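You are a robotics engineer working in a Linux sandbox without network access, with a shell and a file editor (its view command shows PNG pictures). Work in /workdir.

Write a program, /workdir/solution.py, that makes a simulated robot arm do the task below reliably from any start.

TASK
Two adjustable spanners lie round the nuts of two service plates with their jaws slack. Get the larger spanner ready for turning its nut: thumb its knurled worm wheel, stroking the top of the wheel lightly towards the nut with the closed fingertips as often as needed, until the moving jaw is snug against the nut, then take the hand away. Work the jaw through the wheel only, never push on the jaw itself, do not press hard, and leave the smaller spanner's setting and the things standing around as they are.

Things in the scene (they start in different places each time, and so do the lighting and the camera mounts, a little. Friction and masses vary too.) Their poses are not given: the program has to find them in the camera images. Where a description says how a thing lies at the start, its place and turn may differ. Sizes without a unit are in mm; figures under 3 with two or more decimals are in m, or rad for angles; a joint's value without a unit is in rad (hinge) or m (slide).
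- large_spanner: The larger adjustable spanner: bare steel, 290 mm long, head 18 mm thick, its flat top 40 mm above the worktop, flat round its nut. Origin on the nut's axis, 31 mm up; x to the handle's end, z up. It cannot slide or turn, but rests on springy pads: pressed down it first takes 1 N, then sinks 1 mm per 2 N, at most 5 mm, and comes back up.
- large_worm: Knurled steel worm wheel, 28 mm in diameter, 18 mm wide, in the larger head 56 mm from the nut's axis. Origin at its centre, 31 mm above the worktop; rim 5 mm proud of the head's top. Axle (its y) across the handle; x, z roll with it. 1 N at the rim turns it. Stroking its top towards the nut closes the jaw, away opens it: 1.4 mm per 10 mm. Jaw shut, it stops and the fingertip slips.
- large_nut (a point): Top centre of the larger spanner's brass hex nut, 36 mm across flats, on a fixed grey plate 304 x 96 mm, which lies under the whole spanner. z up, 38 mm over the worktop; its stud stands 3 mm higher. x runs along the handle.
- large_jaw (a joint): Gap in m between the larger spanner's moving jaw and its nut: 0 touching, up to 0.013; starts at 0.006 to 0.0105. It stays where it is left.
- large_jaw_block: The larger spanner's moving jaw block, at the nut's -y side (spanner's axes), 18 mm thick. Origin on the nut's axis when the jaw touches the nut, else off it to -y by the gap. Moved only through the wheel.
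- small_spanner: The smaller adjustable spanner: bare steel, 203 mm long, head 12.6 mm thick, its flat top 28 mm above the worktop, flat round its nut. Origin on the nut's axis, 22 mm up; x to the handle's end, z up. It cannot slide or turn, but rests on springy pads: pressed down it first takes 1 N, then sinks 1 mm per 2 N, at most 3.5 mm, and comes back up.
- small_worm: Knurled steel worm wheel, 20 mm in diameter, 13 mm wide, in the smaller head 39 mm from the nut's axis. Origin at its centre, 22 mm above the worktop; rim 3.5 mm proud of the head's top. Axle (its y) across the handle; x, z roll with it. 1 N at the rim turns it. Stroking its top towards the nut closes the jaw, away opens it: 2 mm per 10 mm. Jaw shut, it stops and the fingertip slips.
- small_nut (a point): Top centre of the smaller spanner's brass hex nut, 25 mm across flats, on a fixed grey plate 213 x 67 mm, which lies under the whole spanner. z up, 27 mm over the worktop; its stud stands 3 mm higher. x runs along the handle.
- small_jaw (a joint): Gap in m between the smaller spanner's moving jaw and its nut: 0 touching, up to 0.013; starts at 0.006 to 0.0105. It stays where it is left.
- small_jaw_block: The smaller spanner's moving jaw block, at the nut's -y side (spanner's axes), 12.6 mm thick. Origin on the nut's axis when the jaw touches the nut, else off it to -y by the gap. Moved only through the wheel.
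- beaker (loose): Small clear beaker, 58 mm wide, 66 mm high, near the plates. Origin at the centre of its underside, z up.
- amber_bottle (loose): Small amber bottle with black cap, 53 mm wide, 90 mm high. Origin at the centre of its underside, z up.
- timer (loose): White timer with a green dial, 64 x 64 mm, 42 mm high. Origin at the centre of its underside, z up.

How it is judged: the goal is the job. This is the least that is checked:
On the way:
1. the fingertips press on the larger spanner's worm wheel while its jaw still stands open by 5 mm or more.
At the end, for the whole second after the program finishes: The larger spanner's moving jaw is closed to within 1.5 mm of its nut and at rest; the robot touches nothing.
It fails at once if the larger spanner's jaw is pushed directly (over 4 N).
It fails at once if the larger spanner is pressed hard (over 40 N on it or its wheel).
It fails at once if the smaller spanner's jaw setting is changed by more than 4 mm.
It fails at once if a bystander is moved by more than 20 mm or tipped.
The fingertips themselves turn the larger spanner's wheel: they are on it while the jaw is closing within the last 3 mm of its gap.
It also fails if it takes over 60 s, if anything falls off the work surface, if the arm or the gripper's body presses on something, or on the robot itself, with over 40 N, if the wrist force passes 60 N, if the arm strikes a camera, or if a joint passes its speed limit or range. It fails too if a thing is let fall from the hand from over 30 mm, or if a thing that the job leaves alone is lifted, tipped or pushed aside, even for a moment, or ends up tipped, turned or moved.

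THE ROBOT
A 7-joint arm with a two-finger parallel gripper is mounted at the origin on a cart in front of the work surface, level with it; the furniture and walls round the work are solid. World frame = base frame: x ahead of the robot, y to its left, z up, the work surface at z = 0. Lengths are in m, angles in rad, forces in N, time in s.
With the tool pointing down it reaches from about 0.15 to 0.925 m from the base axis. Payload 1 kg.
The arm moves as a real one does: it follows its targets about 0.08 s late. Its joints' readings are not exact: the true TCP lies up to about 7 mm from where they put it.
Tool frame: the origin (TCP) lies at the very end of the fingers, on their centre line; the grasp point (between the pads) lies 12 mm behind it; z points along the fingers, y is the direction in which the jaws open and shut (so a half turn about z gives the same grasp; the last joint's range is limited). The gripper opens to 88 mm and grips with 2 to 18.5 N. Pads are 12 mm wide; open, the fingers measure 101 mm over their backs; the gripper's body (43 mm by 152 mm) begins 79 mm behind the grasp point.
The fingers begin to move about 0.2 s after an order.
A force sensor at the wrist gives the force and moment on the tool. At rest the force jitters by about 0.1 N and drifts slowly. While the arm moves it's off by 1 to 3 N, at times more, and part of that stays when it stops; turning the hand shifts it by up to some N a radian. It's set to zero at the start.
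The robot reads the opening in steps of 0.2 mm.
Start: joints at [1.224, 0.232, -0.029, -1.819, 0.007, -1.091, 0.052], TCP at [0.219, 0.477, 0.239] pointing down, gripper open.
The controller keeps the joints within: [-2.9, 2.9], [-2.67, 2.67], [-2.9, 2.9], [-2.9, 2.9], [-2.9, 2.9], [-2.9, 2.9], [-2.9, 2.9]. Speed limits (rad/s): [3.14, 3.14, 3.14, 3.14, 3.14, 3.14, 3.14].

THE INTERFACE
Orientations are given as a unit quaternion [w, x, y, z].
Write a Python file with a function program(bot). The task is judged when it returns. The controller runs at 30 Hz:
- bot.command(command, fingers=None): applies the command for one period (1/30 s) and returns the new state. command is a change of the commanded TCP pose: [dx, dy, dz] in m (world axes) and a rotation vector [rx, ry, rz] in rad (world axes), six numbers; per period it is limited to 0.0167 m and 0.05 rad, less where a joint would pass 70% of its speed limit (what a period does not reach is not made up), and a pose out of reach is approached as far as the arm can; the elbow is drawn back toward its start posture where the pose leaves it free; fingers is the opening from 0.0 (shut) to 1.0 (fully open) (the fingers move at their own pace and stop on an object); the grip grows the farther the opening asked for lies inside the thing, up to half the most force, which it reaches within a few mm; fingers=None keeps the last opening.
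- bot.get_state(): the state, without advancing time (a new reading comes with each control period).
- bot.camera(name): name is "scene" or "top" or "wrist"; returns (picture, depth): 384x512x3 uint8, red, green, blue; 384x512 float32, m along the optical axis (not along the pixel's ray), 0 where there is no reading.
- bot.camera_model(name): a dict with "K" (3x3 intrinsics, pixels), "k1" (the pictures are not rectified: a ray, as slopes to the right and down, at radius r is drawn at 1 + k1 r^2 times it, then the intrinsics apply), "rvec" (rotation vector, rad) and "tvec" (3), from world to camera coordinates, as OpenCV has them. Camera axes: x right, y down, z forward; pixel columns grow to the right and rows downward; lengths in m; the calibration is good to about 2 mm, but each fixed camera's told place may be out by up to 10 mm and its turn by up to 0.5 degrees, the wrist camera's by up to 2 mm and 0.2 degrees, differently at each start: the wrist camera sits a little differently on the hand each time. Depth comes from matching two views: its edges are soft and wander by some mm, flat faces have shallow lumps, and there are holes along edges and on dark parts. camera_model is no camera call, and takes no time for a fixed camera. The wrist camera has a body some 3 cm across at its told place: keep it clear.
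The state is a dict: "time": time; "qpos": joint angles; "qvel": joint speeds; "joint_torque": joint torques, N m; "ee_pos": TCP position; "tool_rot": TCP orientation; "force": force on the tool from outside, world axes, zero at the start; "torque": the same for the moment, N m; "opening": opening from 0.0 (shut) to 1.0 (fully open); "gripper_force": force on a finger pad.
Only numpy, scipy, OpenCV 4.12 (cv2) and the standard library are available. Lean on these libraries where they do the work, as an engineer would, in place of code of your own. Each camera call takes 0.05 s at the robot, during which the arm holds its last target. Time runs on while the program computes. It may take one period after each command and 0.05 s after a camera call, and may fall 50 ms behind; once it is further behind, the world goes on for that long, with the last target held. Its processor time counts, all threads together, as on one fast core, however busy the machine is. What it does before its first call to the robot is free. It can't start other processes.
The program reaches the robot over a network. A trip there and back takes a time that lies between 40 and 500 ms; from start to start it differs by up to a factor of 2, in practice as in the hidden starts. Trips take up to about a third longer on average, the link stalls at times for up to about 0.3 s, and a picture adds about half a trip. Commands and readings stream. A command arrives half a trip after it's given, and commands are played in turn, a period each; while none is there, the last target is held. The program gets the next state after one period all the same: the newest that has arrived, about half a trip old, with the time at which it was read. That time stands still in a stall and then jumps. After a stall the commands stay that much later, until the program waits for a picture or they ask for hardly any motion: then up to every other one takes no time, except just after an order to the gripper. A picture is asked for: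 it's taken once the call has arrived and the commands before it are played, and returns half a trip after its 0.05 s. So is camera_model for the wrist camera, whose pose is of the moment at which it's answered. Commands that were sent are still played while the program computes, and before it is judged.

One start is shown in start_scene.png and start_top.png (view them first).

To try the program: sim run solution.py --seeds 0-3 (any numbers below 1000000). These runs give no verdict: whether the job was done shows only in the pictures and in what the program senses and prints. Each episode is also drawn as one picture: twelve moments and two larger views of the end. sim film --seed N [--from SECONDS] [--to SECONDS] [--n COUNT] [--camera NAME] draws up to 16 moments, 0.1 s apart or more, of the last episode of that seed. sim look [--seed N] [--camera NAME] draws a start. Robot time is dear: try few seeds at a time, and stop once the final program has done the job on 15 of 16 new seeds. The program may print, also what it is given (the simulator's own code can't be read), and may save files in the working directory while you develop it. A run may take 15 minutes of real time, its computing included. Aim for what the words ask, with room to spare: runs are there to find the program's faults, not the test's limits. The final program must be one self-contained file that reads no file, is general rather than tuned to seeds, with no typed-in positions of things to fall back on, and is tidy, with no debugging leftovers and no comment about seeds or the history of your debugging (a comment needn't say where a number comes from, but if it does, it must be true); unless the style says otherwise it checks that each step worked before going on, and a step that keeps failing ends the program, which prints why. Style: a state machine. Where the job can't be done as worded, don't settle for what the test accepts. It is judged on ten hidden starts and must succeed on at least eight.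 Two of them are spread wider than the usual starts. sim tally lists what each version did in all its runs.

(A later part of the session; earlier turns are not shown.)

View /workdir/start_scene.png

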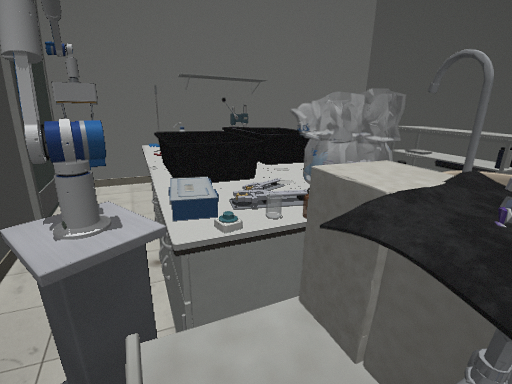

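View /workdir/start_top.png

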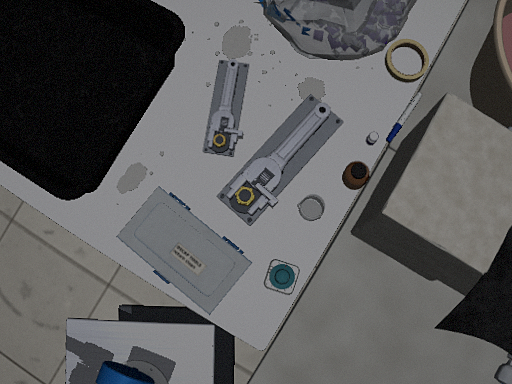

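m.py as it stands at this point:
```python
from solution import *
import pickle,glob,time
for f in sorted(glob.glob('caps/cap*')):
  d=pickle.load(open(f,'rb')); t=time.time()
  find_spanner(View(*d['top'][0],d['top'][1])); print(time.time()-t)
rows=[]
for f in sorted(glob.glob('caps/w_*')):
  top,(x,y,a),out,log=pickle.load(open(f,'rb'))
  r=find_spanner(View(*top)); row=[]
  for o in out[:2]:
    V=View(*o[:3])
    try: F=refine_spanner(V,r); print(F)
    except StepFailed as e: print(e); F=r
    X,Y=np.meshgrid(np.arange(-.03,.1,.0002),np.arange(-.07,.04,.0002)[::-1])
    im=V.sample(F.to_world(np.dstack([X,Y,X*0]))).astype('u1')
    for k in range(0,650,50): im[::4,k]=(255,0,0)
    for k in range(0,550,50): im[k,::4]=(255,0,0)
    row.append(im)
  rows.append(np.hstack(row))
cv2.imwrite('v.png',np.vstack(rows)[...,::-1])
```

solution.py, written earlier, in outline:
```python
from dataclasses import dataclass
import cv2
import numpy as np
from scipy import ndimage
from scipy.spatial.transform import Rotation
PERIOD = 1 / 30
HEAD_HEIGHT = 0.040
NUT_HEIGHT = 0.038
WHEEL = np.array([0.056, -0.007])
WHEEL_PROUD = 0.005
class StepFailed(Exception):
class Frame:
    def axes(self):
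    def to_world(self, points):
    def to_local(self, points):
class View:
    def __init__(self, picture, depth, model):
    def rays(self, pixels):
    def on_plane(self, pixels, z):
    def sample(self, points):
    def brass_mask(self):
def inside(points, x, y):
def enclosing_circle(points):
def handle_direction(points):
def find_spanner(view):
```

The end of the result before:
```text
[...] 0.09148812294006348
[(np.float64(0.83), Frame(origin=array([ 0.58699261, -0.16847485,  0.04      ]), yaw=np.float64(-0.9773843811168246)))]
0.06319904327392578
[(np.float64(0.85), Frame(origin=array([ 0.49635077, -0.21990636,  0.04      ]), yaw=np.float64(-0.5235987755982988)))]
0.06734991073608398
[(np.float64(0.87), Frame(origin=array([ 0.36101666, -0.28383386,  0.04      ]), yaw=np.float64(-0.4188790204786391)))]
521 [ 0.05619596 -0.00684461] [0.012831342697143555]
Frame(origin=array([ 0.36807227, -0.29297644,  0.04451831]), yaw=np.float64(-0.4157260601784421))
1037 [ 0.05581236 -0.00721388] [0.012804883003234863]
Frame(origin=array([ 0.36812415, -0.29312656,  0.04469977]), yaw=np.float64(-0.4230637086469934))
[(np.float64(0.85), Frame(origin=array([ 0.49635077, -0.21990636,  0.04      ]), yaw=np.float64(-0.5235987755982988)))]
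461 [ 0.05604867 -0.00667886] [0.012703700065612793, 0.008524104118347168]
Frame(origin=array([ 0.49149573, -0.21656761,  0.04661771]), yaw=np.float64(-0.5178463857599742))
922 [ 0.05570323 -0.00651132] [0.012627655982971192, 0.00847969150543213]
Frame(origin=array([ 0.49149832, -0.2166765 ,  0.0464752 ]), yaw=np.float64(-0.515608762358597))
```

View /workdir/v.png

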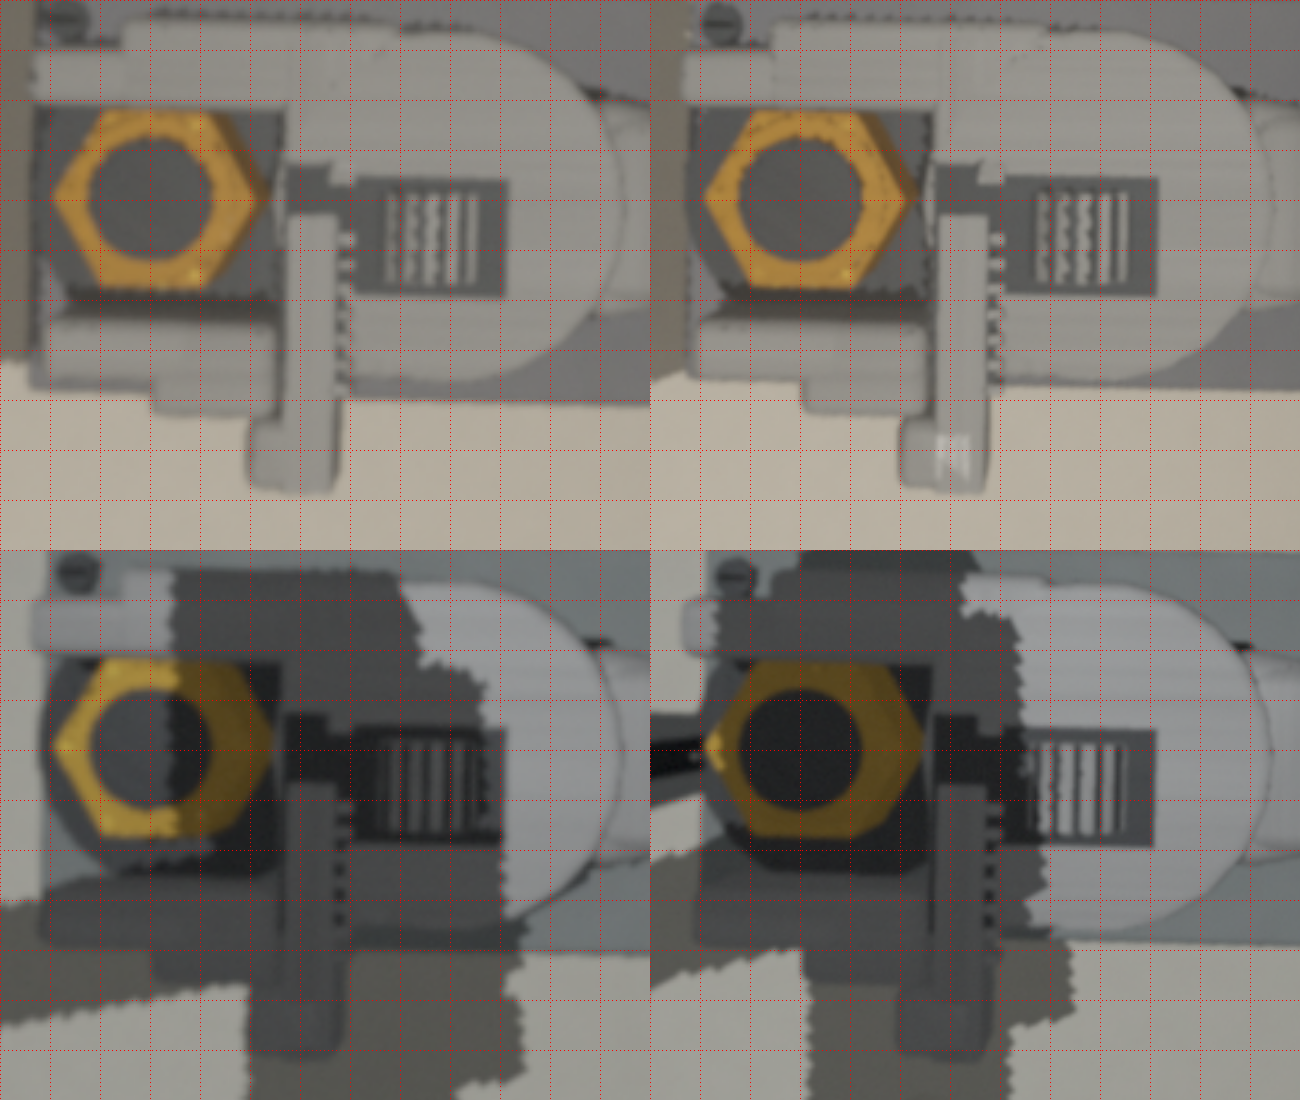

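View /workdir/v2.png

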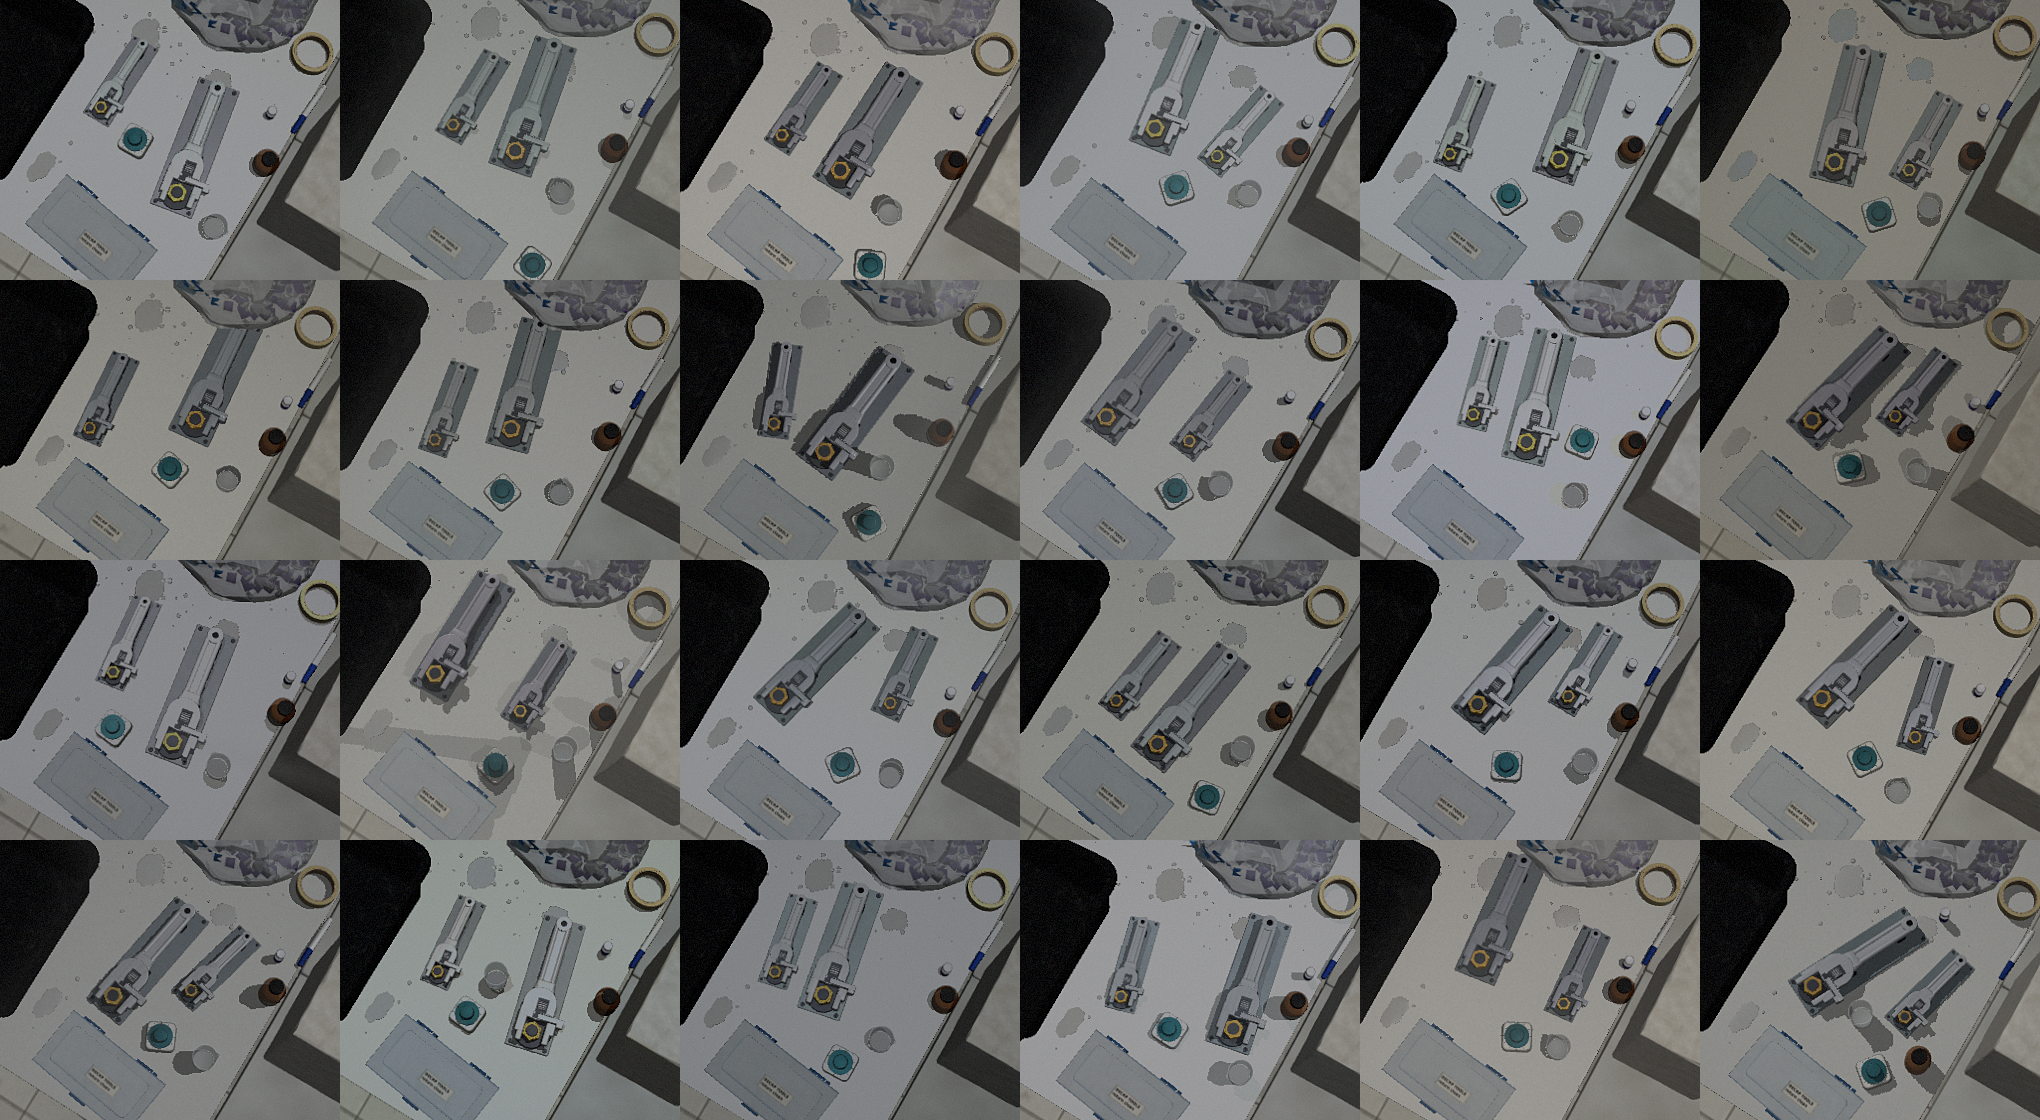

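```bash
cd /workdir; (sed -n '/^class Arm/,$p' base.py; echo 'DT=1/30') > arm.py; cat solution.py arm.py > probe.py; cat >> probe.py <<'E'
import pickle,time
def program(bot):
    arm=Arm(bot); top=(*bot.camera('top'),bot.camera_model('top'))
    F=find_spanner(View(*top)); out=[]
    arm.move(arm.p+[0,0,.04],f=0.)
    arm.move(F.to_world([.056,0,.24]),F.yaw-np.pi/2)
    def look(p,da):
        arm.move(F.to_world(p),F.yaw+da,v=.15); arm.wait(.4)
        out.append((*bot.camera('wrist'),bot.camera_model('wrist')))
        return View(*out[-1])
    F=refine_spanner(look([.045,.02,.07],-np.pi/2),F)
    marks=[]
    for da in (-np.pi/2,0):
        look([.045,.01,.035],-np.pi/2)
        arm.move(F.to_world([*WHEEL,.02]),F.yaw+da)
        arm.move(F.to_world([*WHEEL,.010])); arm.wait(.6)
        f0=arm.st['force'][2]; marks.append(len(arm.log))
        while arm.st['force'][2]-f0<4 and arm.p[2]>F.origin[2]-.001: arm.step(arm.p-[0,0,.0001])
        z=arm.st['ee_pos'][2]-F.origin[2]; print('z',z); arm.wait(.3)
        for i in range(2):
            arm.move(F.to_world([*WHEEL,z+.005]) if i==0 else arm.p+[0,0,.005])
            arm.move(F.to_world([WHEEL[0]+.008,WHEEL[1],z+.005]),T=.4)
            arm.move(F.to_world([WHEEL[0]+.008,WHEEL[1],z]),T=.4)
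            arm.move(F.to_world([WHEEL[0]-.008,WHEEL[1],z]),T=1.2);arm.wait(.2)
        arm.move(arm.p+[0,0,.02]); marks.append(len(arm.log))
    look([.045,.01,.035],-np.pi/2)
    pickle.dump((top,F.origin,F.yaw,out,arm.log,marks),open("caps/x.pkl","wb"))
E
sim run probe.py --seeds 0
cat > plot.py <<'E'
import cv2,numpy as np
def plot(t,ys,names,W=1800,H=260):
    out=[]
    for y,n in zip(ys,names):
        im=np.full((H,W,3),255,'u1'); y=np.atleast_2d(np.array(y)); lo,hi=y.min(),y.max()+1e-9
        st=max(1,int((hi-lo)/8))
        for g in range(int(np.ceil(lo/st))*st,int(hi)+1,st):
            r=int(H-10-(g-lo)/(hi-lo)*(H-20)); im[r]=220; cv2.putText(im,str(g),(0,r),0,.4,(0,0,0))
        for g in range(int(t[0])+1,int(t[-1])+1):
            c=int(30+(g-t[0])/(t[-1]-t[0])*(W-40)); im[:,c]=220; cv2.putText(im,str(g),(c,H-1),0,.4,(0,0,0))
        for yy,c in zip(y,[(0,0,255),(0,150,0),(255,0,0)]):
            cv2.polylines(im,[np.c_[30+(t-t[0])/(t[-1]-t[0])*(W-40),H-10-(yy-lo)/(hi-lo)*(H-20)].astype('i4')],False,c)
        cv2.putText(im,n,(50,15),0,.5,(0,0,0)); out.append(im)
    return np.vstack(out)
E
cat > m.py <<'E'
from solution import *
from plot import plot
import pickle
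top,o,yaw,out,log,marks=pickle.load(open('caps/x.pkl','rb')); F=Frame(o,yaw); log=np.array(log)
ims=[]
for a,b in (marks[:2],marks[2:]):
  L=log[a:b]; c=F.to_local(L[:,1:4])*1e3;e=F.to_local(L[:,4:7])*1e3;f=(L[:,7:10]-L[0,7:10])@F.axes
  ims.append(plot(L[:,0],[[c[:,0],e[:,0]],[np.minimum(c[:,2],10),np.minimum(e[:,2],10)],f.T],['x','z','f'],H=200))
cv2.imwrite('v2.png',np.vstack(ims))
row=[]
for o in out:
    V=View(*o);X,Y=np.meshgrid(np.arange(-.03,.08,.00025),np.arange(-.07,.04,.00025)[::-1])
    im=V.sample(F.to_world(np.dstack([X,Y,X*0]))).astype('u1')
    im[::4,::40]=(255,0,0);im[::40,::4]=(255,0,0); row.append(im)
cv2.imwrite('v.png',np.hstack(row)[...,::-1])
E
python3 m.py
```

View /workdir/v.png

View /workdir/v2.png

```text
seed 0: stopped at 5.59 s: the force at the wrist passed 60 N (5.59 s, 0.07 s of it while the program computed)
  peaks (forces smoothed over 0.04 s; joint_speed as a share of its limit): {'wrist_N': 63.53, 'joint_speed': 0.72}
  printed:
    [(np.float64(0.85), Frame(origin=array([ 0.49635077, -0.21990636,  0.04      ]), yaw=np.float64(-0.5235987755982988)))]
seed 0 drawn, picture: /workdir/pics/film_6_0.png
1 run
Traceback (most recent call last):
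  File "/workdir/m.py", line 4, in <module>
    top,o,yaw,out,log,marks=pickle.load(open('caps/x.pkl','rb')); F=Frame(o,yaw); log=np.array(log)
                                        ~~~~^^^^^^^^^^^^^^^^^^^
FileNotFoundError: [Errno 2] No such file or directory: 'caps/x.pkl'
```

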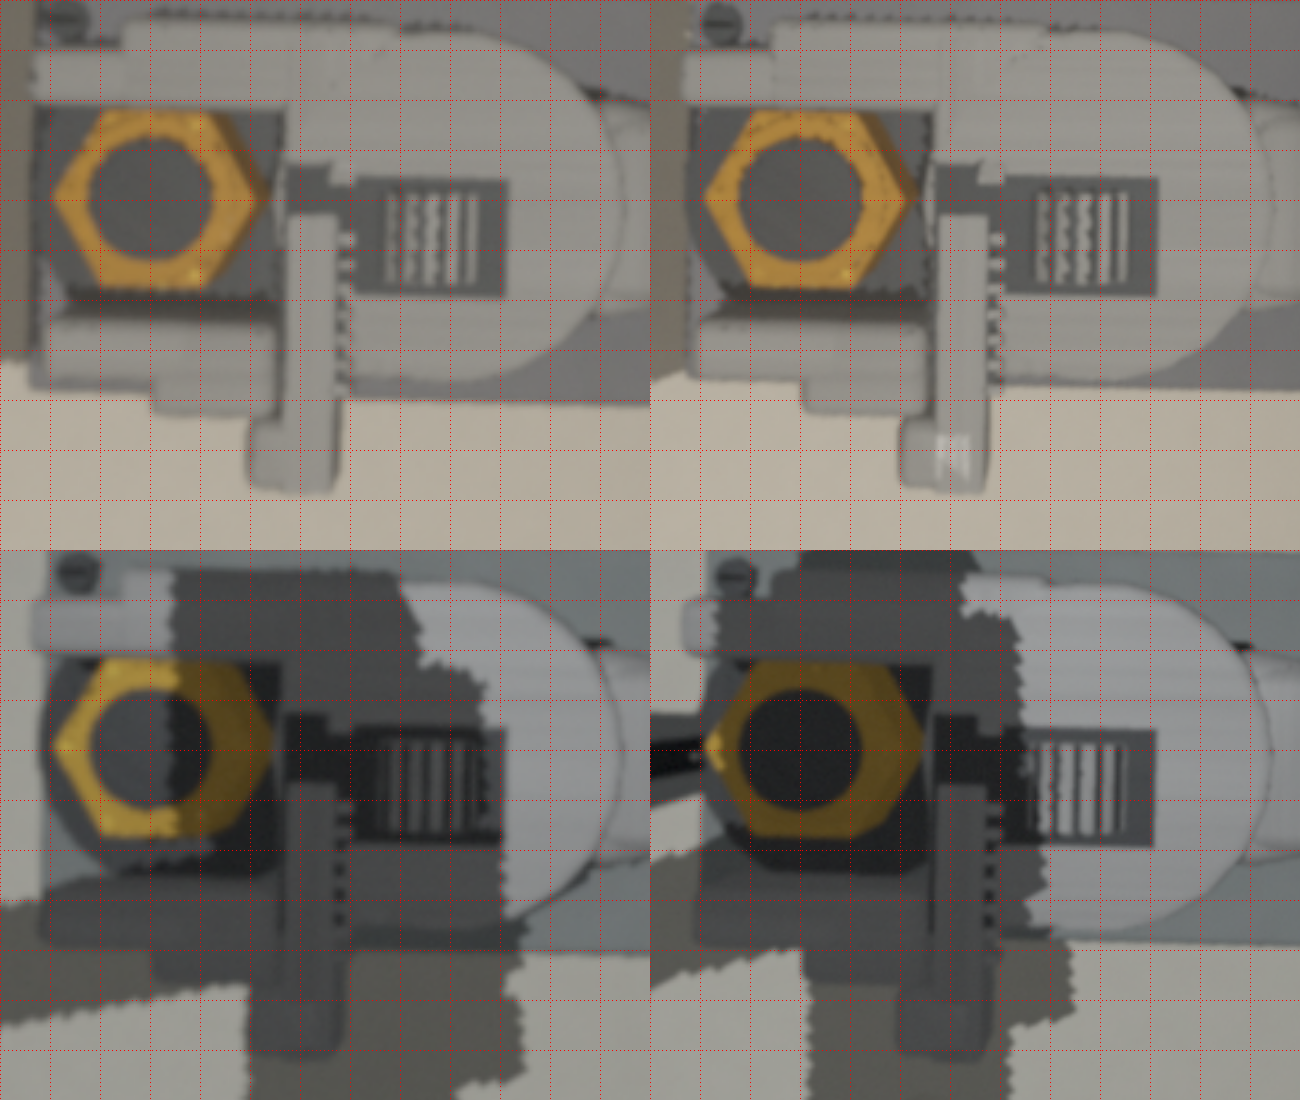

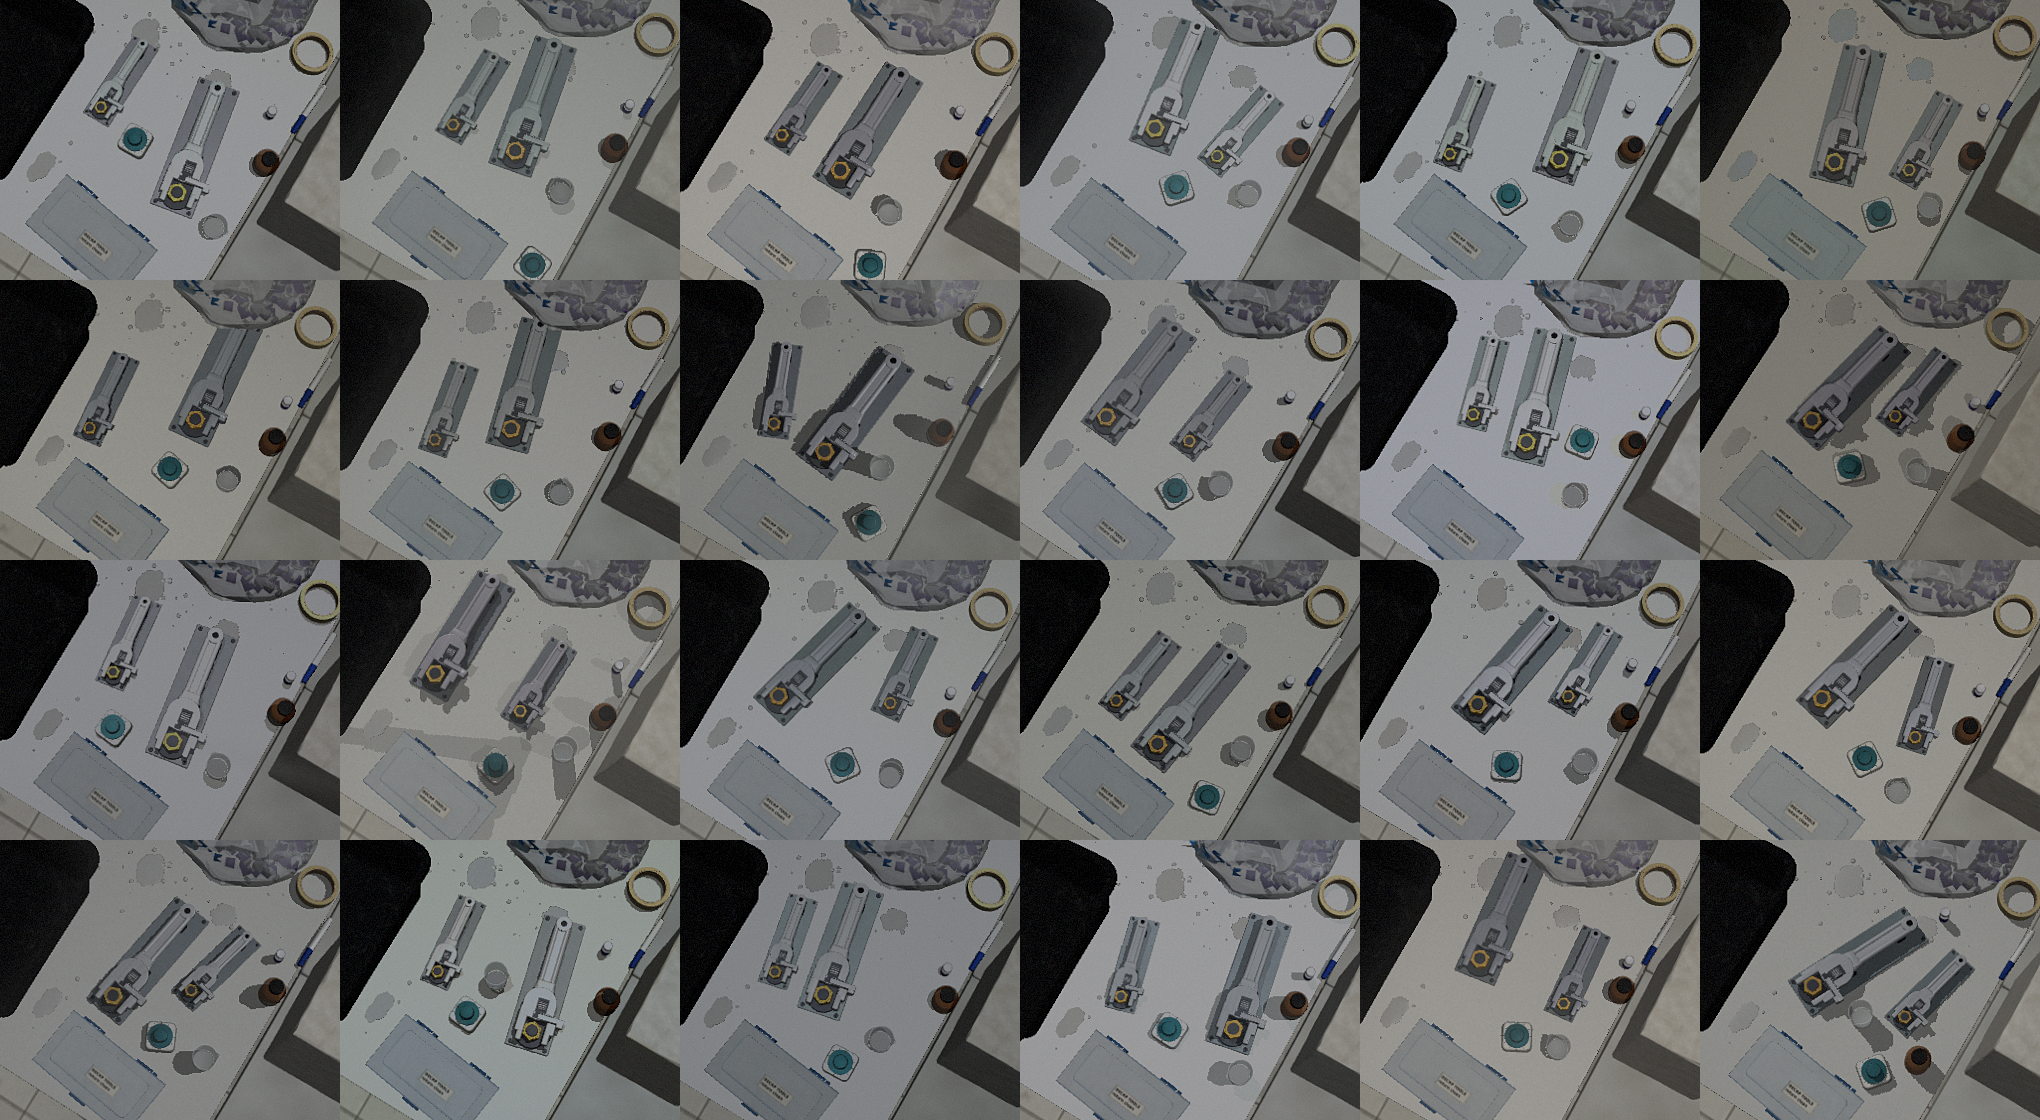

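View /workdir/pics/film_6_0.png

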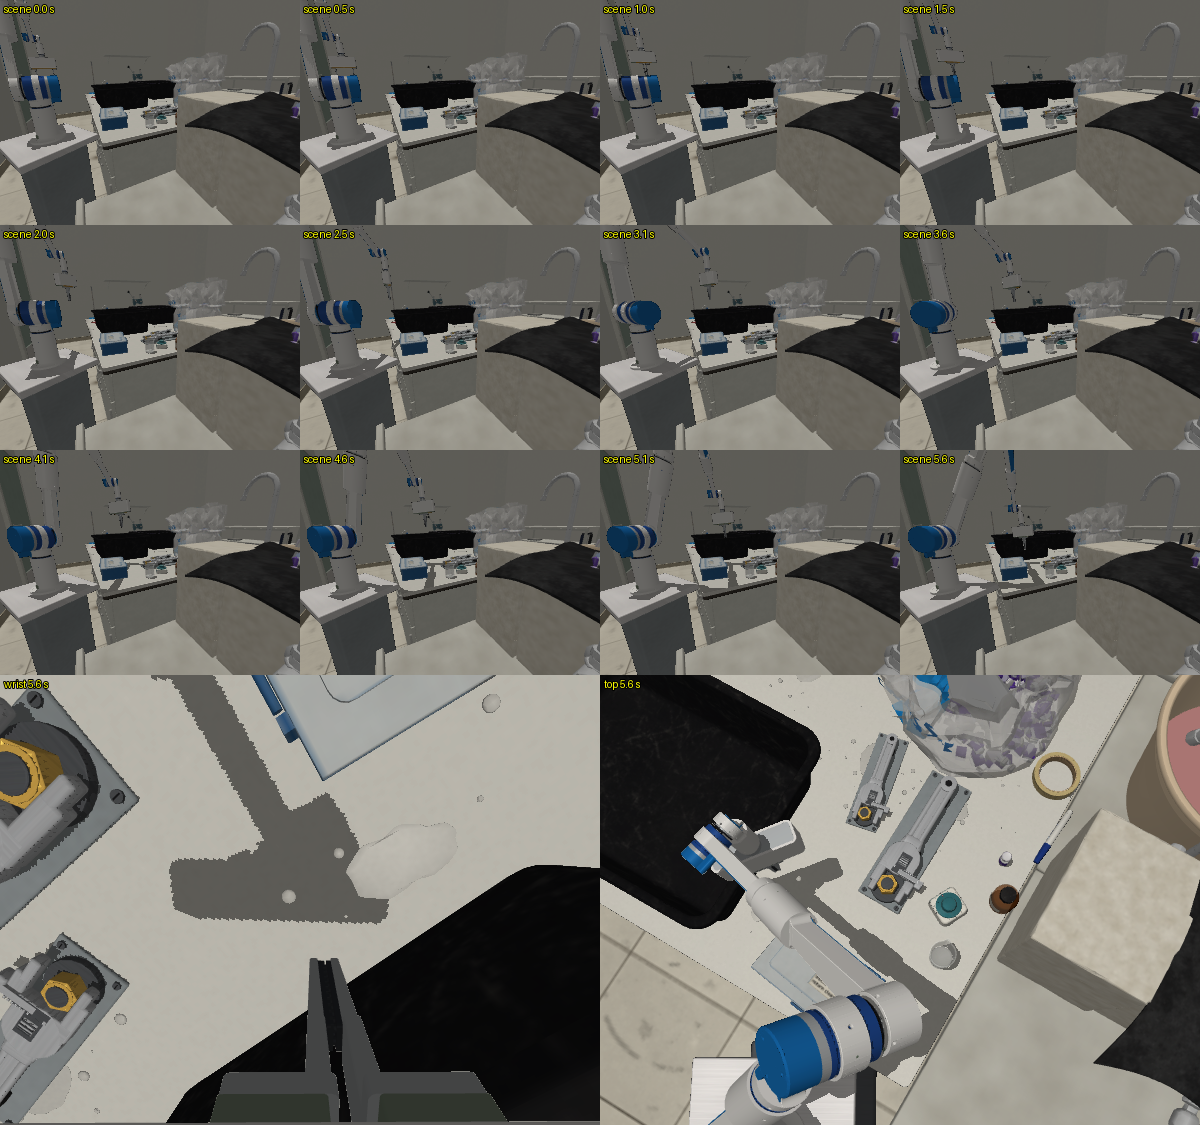

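```bash
cd /workdir; cat > arm.py <<'E'


# -------------------------------------------------------------------- motion

class Arm:
    """Moves the downward-pointing, closed hand and keeps track of its commanded pose."""

    def __init__(self, bot):
        self.bot = bot
        self.state = bot.get_state()
        self.target = np.array(self.state["ee_pos"])
        tool_x = Rotation.from_quat(np.roll(self.state["tool_rot"], -1)).apply([1, 0, 0])
        self.yaw = np.arctan2(tool_x[1], tool_x[0])

    def step(self, target, yaw=None):
        turn = 0.0 if yaw is None else yaw - self.yaw
        self.state = self.bot.command([*(target - self.target), 0.0, 0.0, turn], fingers=0.0)
        self.target = np.array(target)
        self.yaw += turn

    def glide(self, target, seconds, yaw=None):
        """A straight move with a soft start and end."""
        start, start_yaw = self.target, self.yaw
        turn = 0.0 if yaw is None else yaw - start_yaw
        count = int(np.ceil(seconds / PERIOD))
        for share in (1 - np.cos(np.linspace(0, np.pi, count + 1)[1:])) / 2:
            self.step(start + share * (target - start), start_yaw + share * turn)

    def move(self, target, yaw=None, speed=0.15):
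        """Glide to a pose and wait until the hand is there."""
        turn = 0.0 if yaw is None else abs(yaw - self.yaw)
        self.glide(target, max(np.linalg.norm(target - self.target) / speed, turn / 0.8, 0.4), yaw)
        self.settle()

    def settle(self):
        for _ in range(int(2.5 / PERIOD)):
            self.step(self.target)
            if np.linalg.norm(self.state["ee_pos"] - self.target) < 0.001 and np.abs(self.state["qvel"]).max() < 0.01:
                return
        raise StepFailed("the hand did not reach its target")

    def hold(self, seconds):
        """Stand still and return the mean force."""
        forces = []
        for _ in range(round(seconds / PERIOD)):
            self.step(self.target)
            forces.append(self.state["force"])
        return np.mean(forces, axis=0)
E
cat > rec.py <<'E'


import pickle, time as _t
class _Rec:
    def __init__(s,b): s.b=b; s.log=[]; s.pics=[]; s.p=np.array(b.get_state()['ee_pos'])
    def get_state(s): return s.b.get_state()
    def command(s,c,fingers=None):
        st=s.b.command(c,fingers); s.p=s.p+np.array(c[:3]); s.log.append(np.r_[st['time'],s.p,st['ee_pos'],st['force'],st['torque'],st['qpos']]); return st
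    def camera(s,n):
        r=s.b.camera(n); s.pics.append([*r,None,n,len(s.log)]); return r
    def camera_model(s,n):
        m=s.b.camera_model(n); s.pics[-1][2]=m; return m
_program=program
def program(bot):
    r=_Rec(bot)
    try: _program(r)
    finally:
        n="caps/r_%d.pkl"%(_t.time()*1000); pickle.dump((r.pics,np.array(r.log)),open(n,"wb")); print(n)
E
cat > body.py <<'E'
def program(bot):
    arm=Arm(bot); top=(*bot.camera('top'),bot.camera_model('top'))
    F=find_spanner(View(*top))
    arm.glide(arm.target+[0,0,.04],.4)
    arm.move(F.to_world([.056,0,.24]),F.yaw-np.pi/2,.25)
    def look(p,da):
        arm.move(F.to_world(p),F.yaw+da)
        return View(*bot.camera('wrist'),bot.camera_model('wrist'))
    F=refine_spanner(look([.045,.02,.07],-np.pi/2),F)
    for da in (-np.pi/2,0):
        look([.045,.01,.035],-np.pi/2)
        arm.move(F.to_world([*WHEEL,.02]),F.yaw+da)
        arm.move(F.to_world([*WHEEL,.010])); f0=arm.hold(.3)[2]
        while arm.state['force'][2]-f0<4 and arm.target[2]>F.origin[2]-.001: arm.step(arm.target-[0,0,.0001])
        z=arm.state['ee_pos'][2]-F.origin[2]; print('z',z); arm.hold(.3)
        for i in range(2):
            arm.glide(F.to_world([*WHEEL,z+.005]) if i==0 else arm.target+[0,0,.005],.3)
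            arm.glide(F.to_world([WHEEL[0]+.008,WHEEL[1],z+.005]),.4)
            arm.glide(F.to_world([WHEEL[0]+.008,WHEEL[1],z]),.4)
            arm.glide(F.to_world([WHEEL[0]-.008,WHEEL[1],z]),1.2);arm.hold(.2)
        arm.glide(arm.target+[0,0,.02],.5)
    look([.045,.01,.035],-np.pi/2)
E
cat solution.py arm.py body.py rec.py > probe.py; sim run probe.py --seeds 0
cat > m.py <<'E'
from solution import *
from plot import plot
import pickle,glob
pics,log=pickle.load(open(sorted(glob.glob('caps/r_*'))[-1],'rb'))
F=refine_spanner(View(*pics[1][:3]),find_spanner(View(*pics[0][:3])))
ims=[]
for a,b in ((pics[2][4]+30,pics[3][4]),(pics[3][4]+70,pics[4][4]-60)):
  L=log[a:b]; c=F.to_local(L[:,1:4])*1e3;e=F.to_local(L[:,4:7])*1e3;f=(L[:,7:10]-L[20,7:10])@F.axes
  ims.append(plot(L[:,0],[[c[:,0],e[:,0]],[np.minimum(c[:,2],10),np.minimum(e[:,2],10)],f.T],['x','z','f'],H=200))
cv2.imwrite('v2.png',np.vstack(ims))
row=[]
for o in pics[1:]:
    V=View(*o[:3]);X,Y=np.meshgrid(np.arange(-.03,.08,.00025),np.arange(-.07,.04,.00025)[::-1])
    im=V.sample(F.to_world(np.dstack([X,Y,X*0]))).astype('u1')
    im[::4,::40]=(255,0,0);im[::40,::4]=(255,0,0); row.append(im)
cv2.imwrite('v.png',np.hstack(row)[...,::-1])
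E
rm v.png v2.png; python3 m.py
```

View /workdir/v.png

View /workdir/v2.png

```text
seed 0: stopped at 7.23 s: the program stopped with an error, or used up its computing time (7.23 s, 0.07 s of it while the program computed)
  peaks (forces smoothed over 0.04 s; joint_speed as a share of its limit): {'wrist_N': 0.53, 'joint_speed': 0.18}
  printed:
    Traceback (most recent call last):
      File "/workdir/probe.py", line 240, in program
        try: _program(r)
             ~~~~~~~~^^^
      File "/workdir/probe.py", line 207, in program
        arm.move(F.to_world([.056,0,.24]),F.yaw-np.pi/2,.25)
        ~~~~~~~~^^^^^^^^^^^^^^^^^^^^^^^^^^^^^^^^^^^^^^^^^^^^
      File "/workdir/probe.py", line 187, in move
        self.settle()
        ~~~~~~~~~~~^^
      File "/workdir/probe.py", line 194, in settle
        raise StepFailed("the hand did not reach its target")
    program.StepFailed: the hand did not reach its target
    [(np.float64(0.85), Frame(origin=array([ 0.49635077, -0.21990636,  0.04      ]), yaw=np.float64(-0.5235987755982988)))]
    caps/r_1799219530216.pkl
seed 0 drawn, picture: /workdir/pics/film_7_0.png
1 run
Traceback (most recent call last):
  File "/workdir/m.py", line 5, in <module>
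    F=refine_spanner(View(*pics[1][:3]),find_spanner(View(*pics[0][:3])))
                           ~~~~^^^
IndexError: list index out of range
```

```text
The path /workdir/v.png does not exist. Please provide a valid path.
```

```text
The path /workdir/v2.png does not exist. Please provide a valid path.
```

```bash
cd /workdir; python3 -c "
import pickle,glob,numpy as np
np.set_printoptions(suppress=True,precision=3,linewidth=200)
pics,L=pickle.load(open(sorted(glob.glob('caps/r_*'))[-1],'rb'))
print(np.c_[L[:,0],(L[:,4:7]-L[:,1:4])*1e3,L[:,13:]][::8])"
```

```text
[[  0.242   0.006   0.012  -0.664   1.223   0.231  -0.029  -1.819   0.008  -1.091   0.052]
 [  0.5    -0.284  -0.632 -30.167   1.223   0.228  -0.029  -1.814   0.008  -1.102   0.052]
 [  0.783  -0.749   3.836   0.233   1.223   0.197  -0.029  -1.766   0.006  -1.174   0.053]
 [  1.058  -7.335  14.834   0.131   1.22    0.191  -0.032  -1.774   0.007  -1.177   0.072]
 [  1.308 -11.681  25.831   0.003   1.21    0.169  -0.057  -1.802   0.01   -1.172   0.125]
 [  1.567 -16.692  37.108   0.035   1.189   0.133  -0.095  -1.844   0.014  -1.165   0.214]
 [  1.842 -20.144  44.543   0.054   1.151   0.087  -0.148  -1.897   0.014  -1.159   0.34 ]
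 [  2.125 -21.527  47.435   0.096   1.087   0.038  -0.213  -1.949   0.009  -1.156   0.489]
 [  2.392 -23.34   51.742   0.141   1.      0.002  -0.281  -1.983   0.002  -1.156   0.634]
 [  2.658 -24.329  53.726   0.121   0.885  -0.009  -0.355  -1.992  -0.002  -1.156   0.769]
 [  2.925 -25.529  52.799  -0.007   0.748   0.013  -0.428  -1.973   0.008  -1.156   0.888]
 [  3.183 -25.54   52.765   0.032   0.604   0.071  -0.488  -1.923   0.038  -1.156   0.989]
 [  3.458 -22.219  45.966   0.095   0.446   0.155  -0.531  -1.847   0.087  -1.161   1.094]
 [  3.717 -20.057  41.171   0.146   0.305   0.238  -0.546  -1.765   0.135  -1.175   1.2  ]
 [  3.983 -16.968  30.731   0.564   0.179   0.313  -0.545  -1.68    0.173  -1.196   1.315]
 [  4.25  -12.562  20.653   0.667   0.078   0.37   -0.524  -1.607   0.194  -1.216   1.424]
 [  4.517  -7.481   9.817   0.703   0.002   0.405  -0.493  -1.555   0.199  -1.231   1.51 ]
 [  4.767  -1.236   1.131   0.163  -0.045   0.417  -0.454  -1.531   0.189  -1.238   1.561]
 [  5.058   0.783  -0.012   0.097  -0.079   0.408  -0.407  -1.531   0.167  -1.237   1.584]
 [  5.308   0.231   0.012   0.106  -0.104   0.398  -0.37   -1.538   0.149  -1.234   1.597]
 [  5.583   0.094  -0.045   0.056  -0.13    0.388  -0.332  -1.543   0.131  -1.232   1.611]
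 [  5.858   0.071  -0.056   0.035  -0.154   0.38   -0.299  -1.548   0.116  -1.23    1.623]
 [  6.117   0.068  -0.053   0.031  -0.174   0.374  -0.27   -1.553   0.103  -1.229   1.633]
 [  6.392   0.069  -0.052   0.029  -0.195   0.368  -0.242  -1.557   0.092  -1.228   1.643]
 [  6.658   0.068  -0.051   0.028  -0.212   0.363  -0.217  -1.56    0.081  -1.227   1.651]
 [  6.908   0.071  -0.049   0.029  -0.228   0.359  -0.196  -1.563   0.073  -1.227   1.658]
 [  7.192   0.071  -0.05    0.029  -0.243   0.355  -0.175  -1.566   0.064  -1.226   1.665]]
```

```bash
cd /workdir; sed -i 's/ < 0.001 and np.abs(self.state\["qvel"\]).max() < 0.01:/ < 0.0005:/' arm.py; cat solution.py arm.py body.py rec.py > probe.py; sim run probe.py --seeds 0; python3 m.py
```

View /workdir/v.png

View /workdir/v2.png

```text
seed 0: ran (37.98 s, 0.07 s of it while the program computed)
  peaks (forces smoothed over 0.04 s; joint_speed as a share of its limit): {'wrist_N': 5.76, 'joint_speed': 0.35}
  printed:
    [(np.float64(0.85), Frame(origin=array([ 0.49635077, -0.21990636,  0.04      ]), yaw=np.float64(-0.5235987755982988)))]
    497 [ 0.05576429 -0.0065432 ] [0.008711697578430176, 0.012621607780456543]
    z 0.0006755196664786356
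    z 0.0014045918324263953
    caps/r_1799219577184.pkl
seed 0 drawn, picture: /workdir/pics/film_8_0.png
1 run
[(np.float64(0.85), Frame(origin=array([ 0.49635077, -0.21990636,  0.04      ]), yaw=np.float64(-0.5235987755982988)))]
497 [ 0.05576429 -0.0065432 ] [0.008711697578430176, 0.012621607780456543]
```

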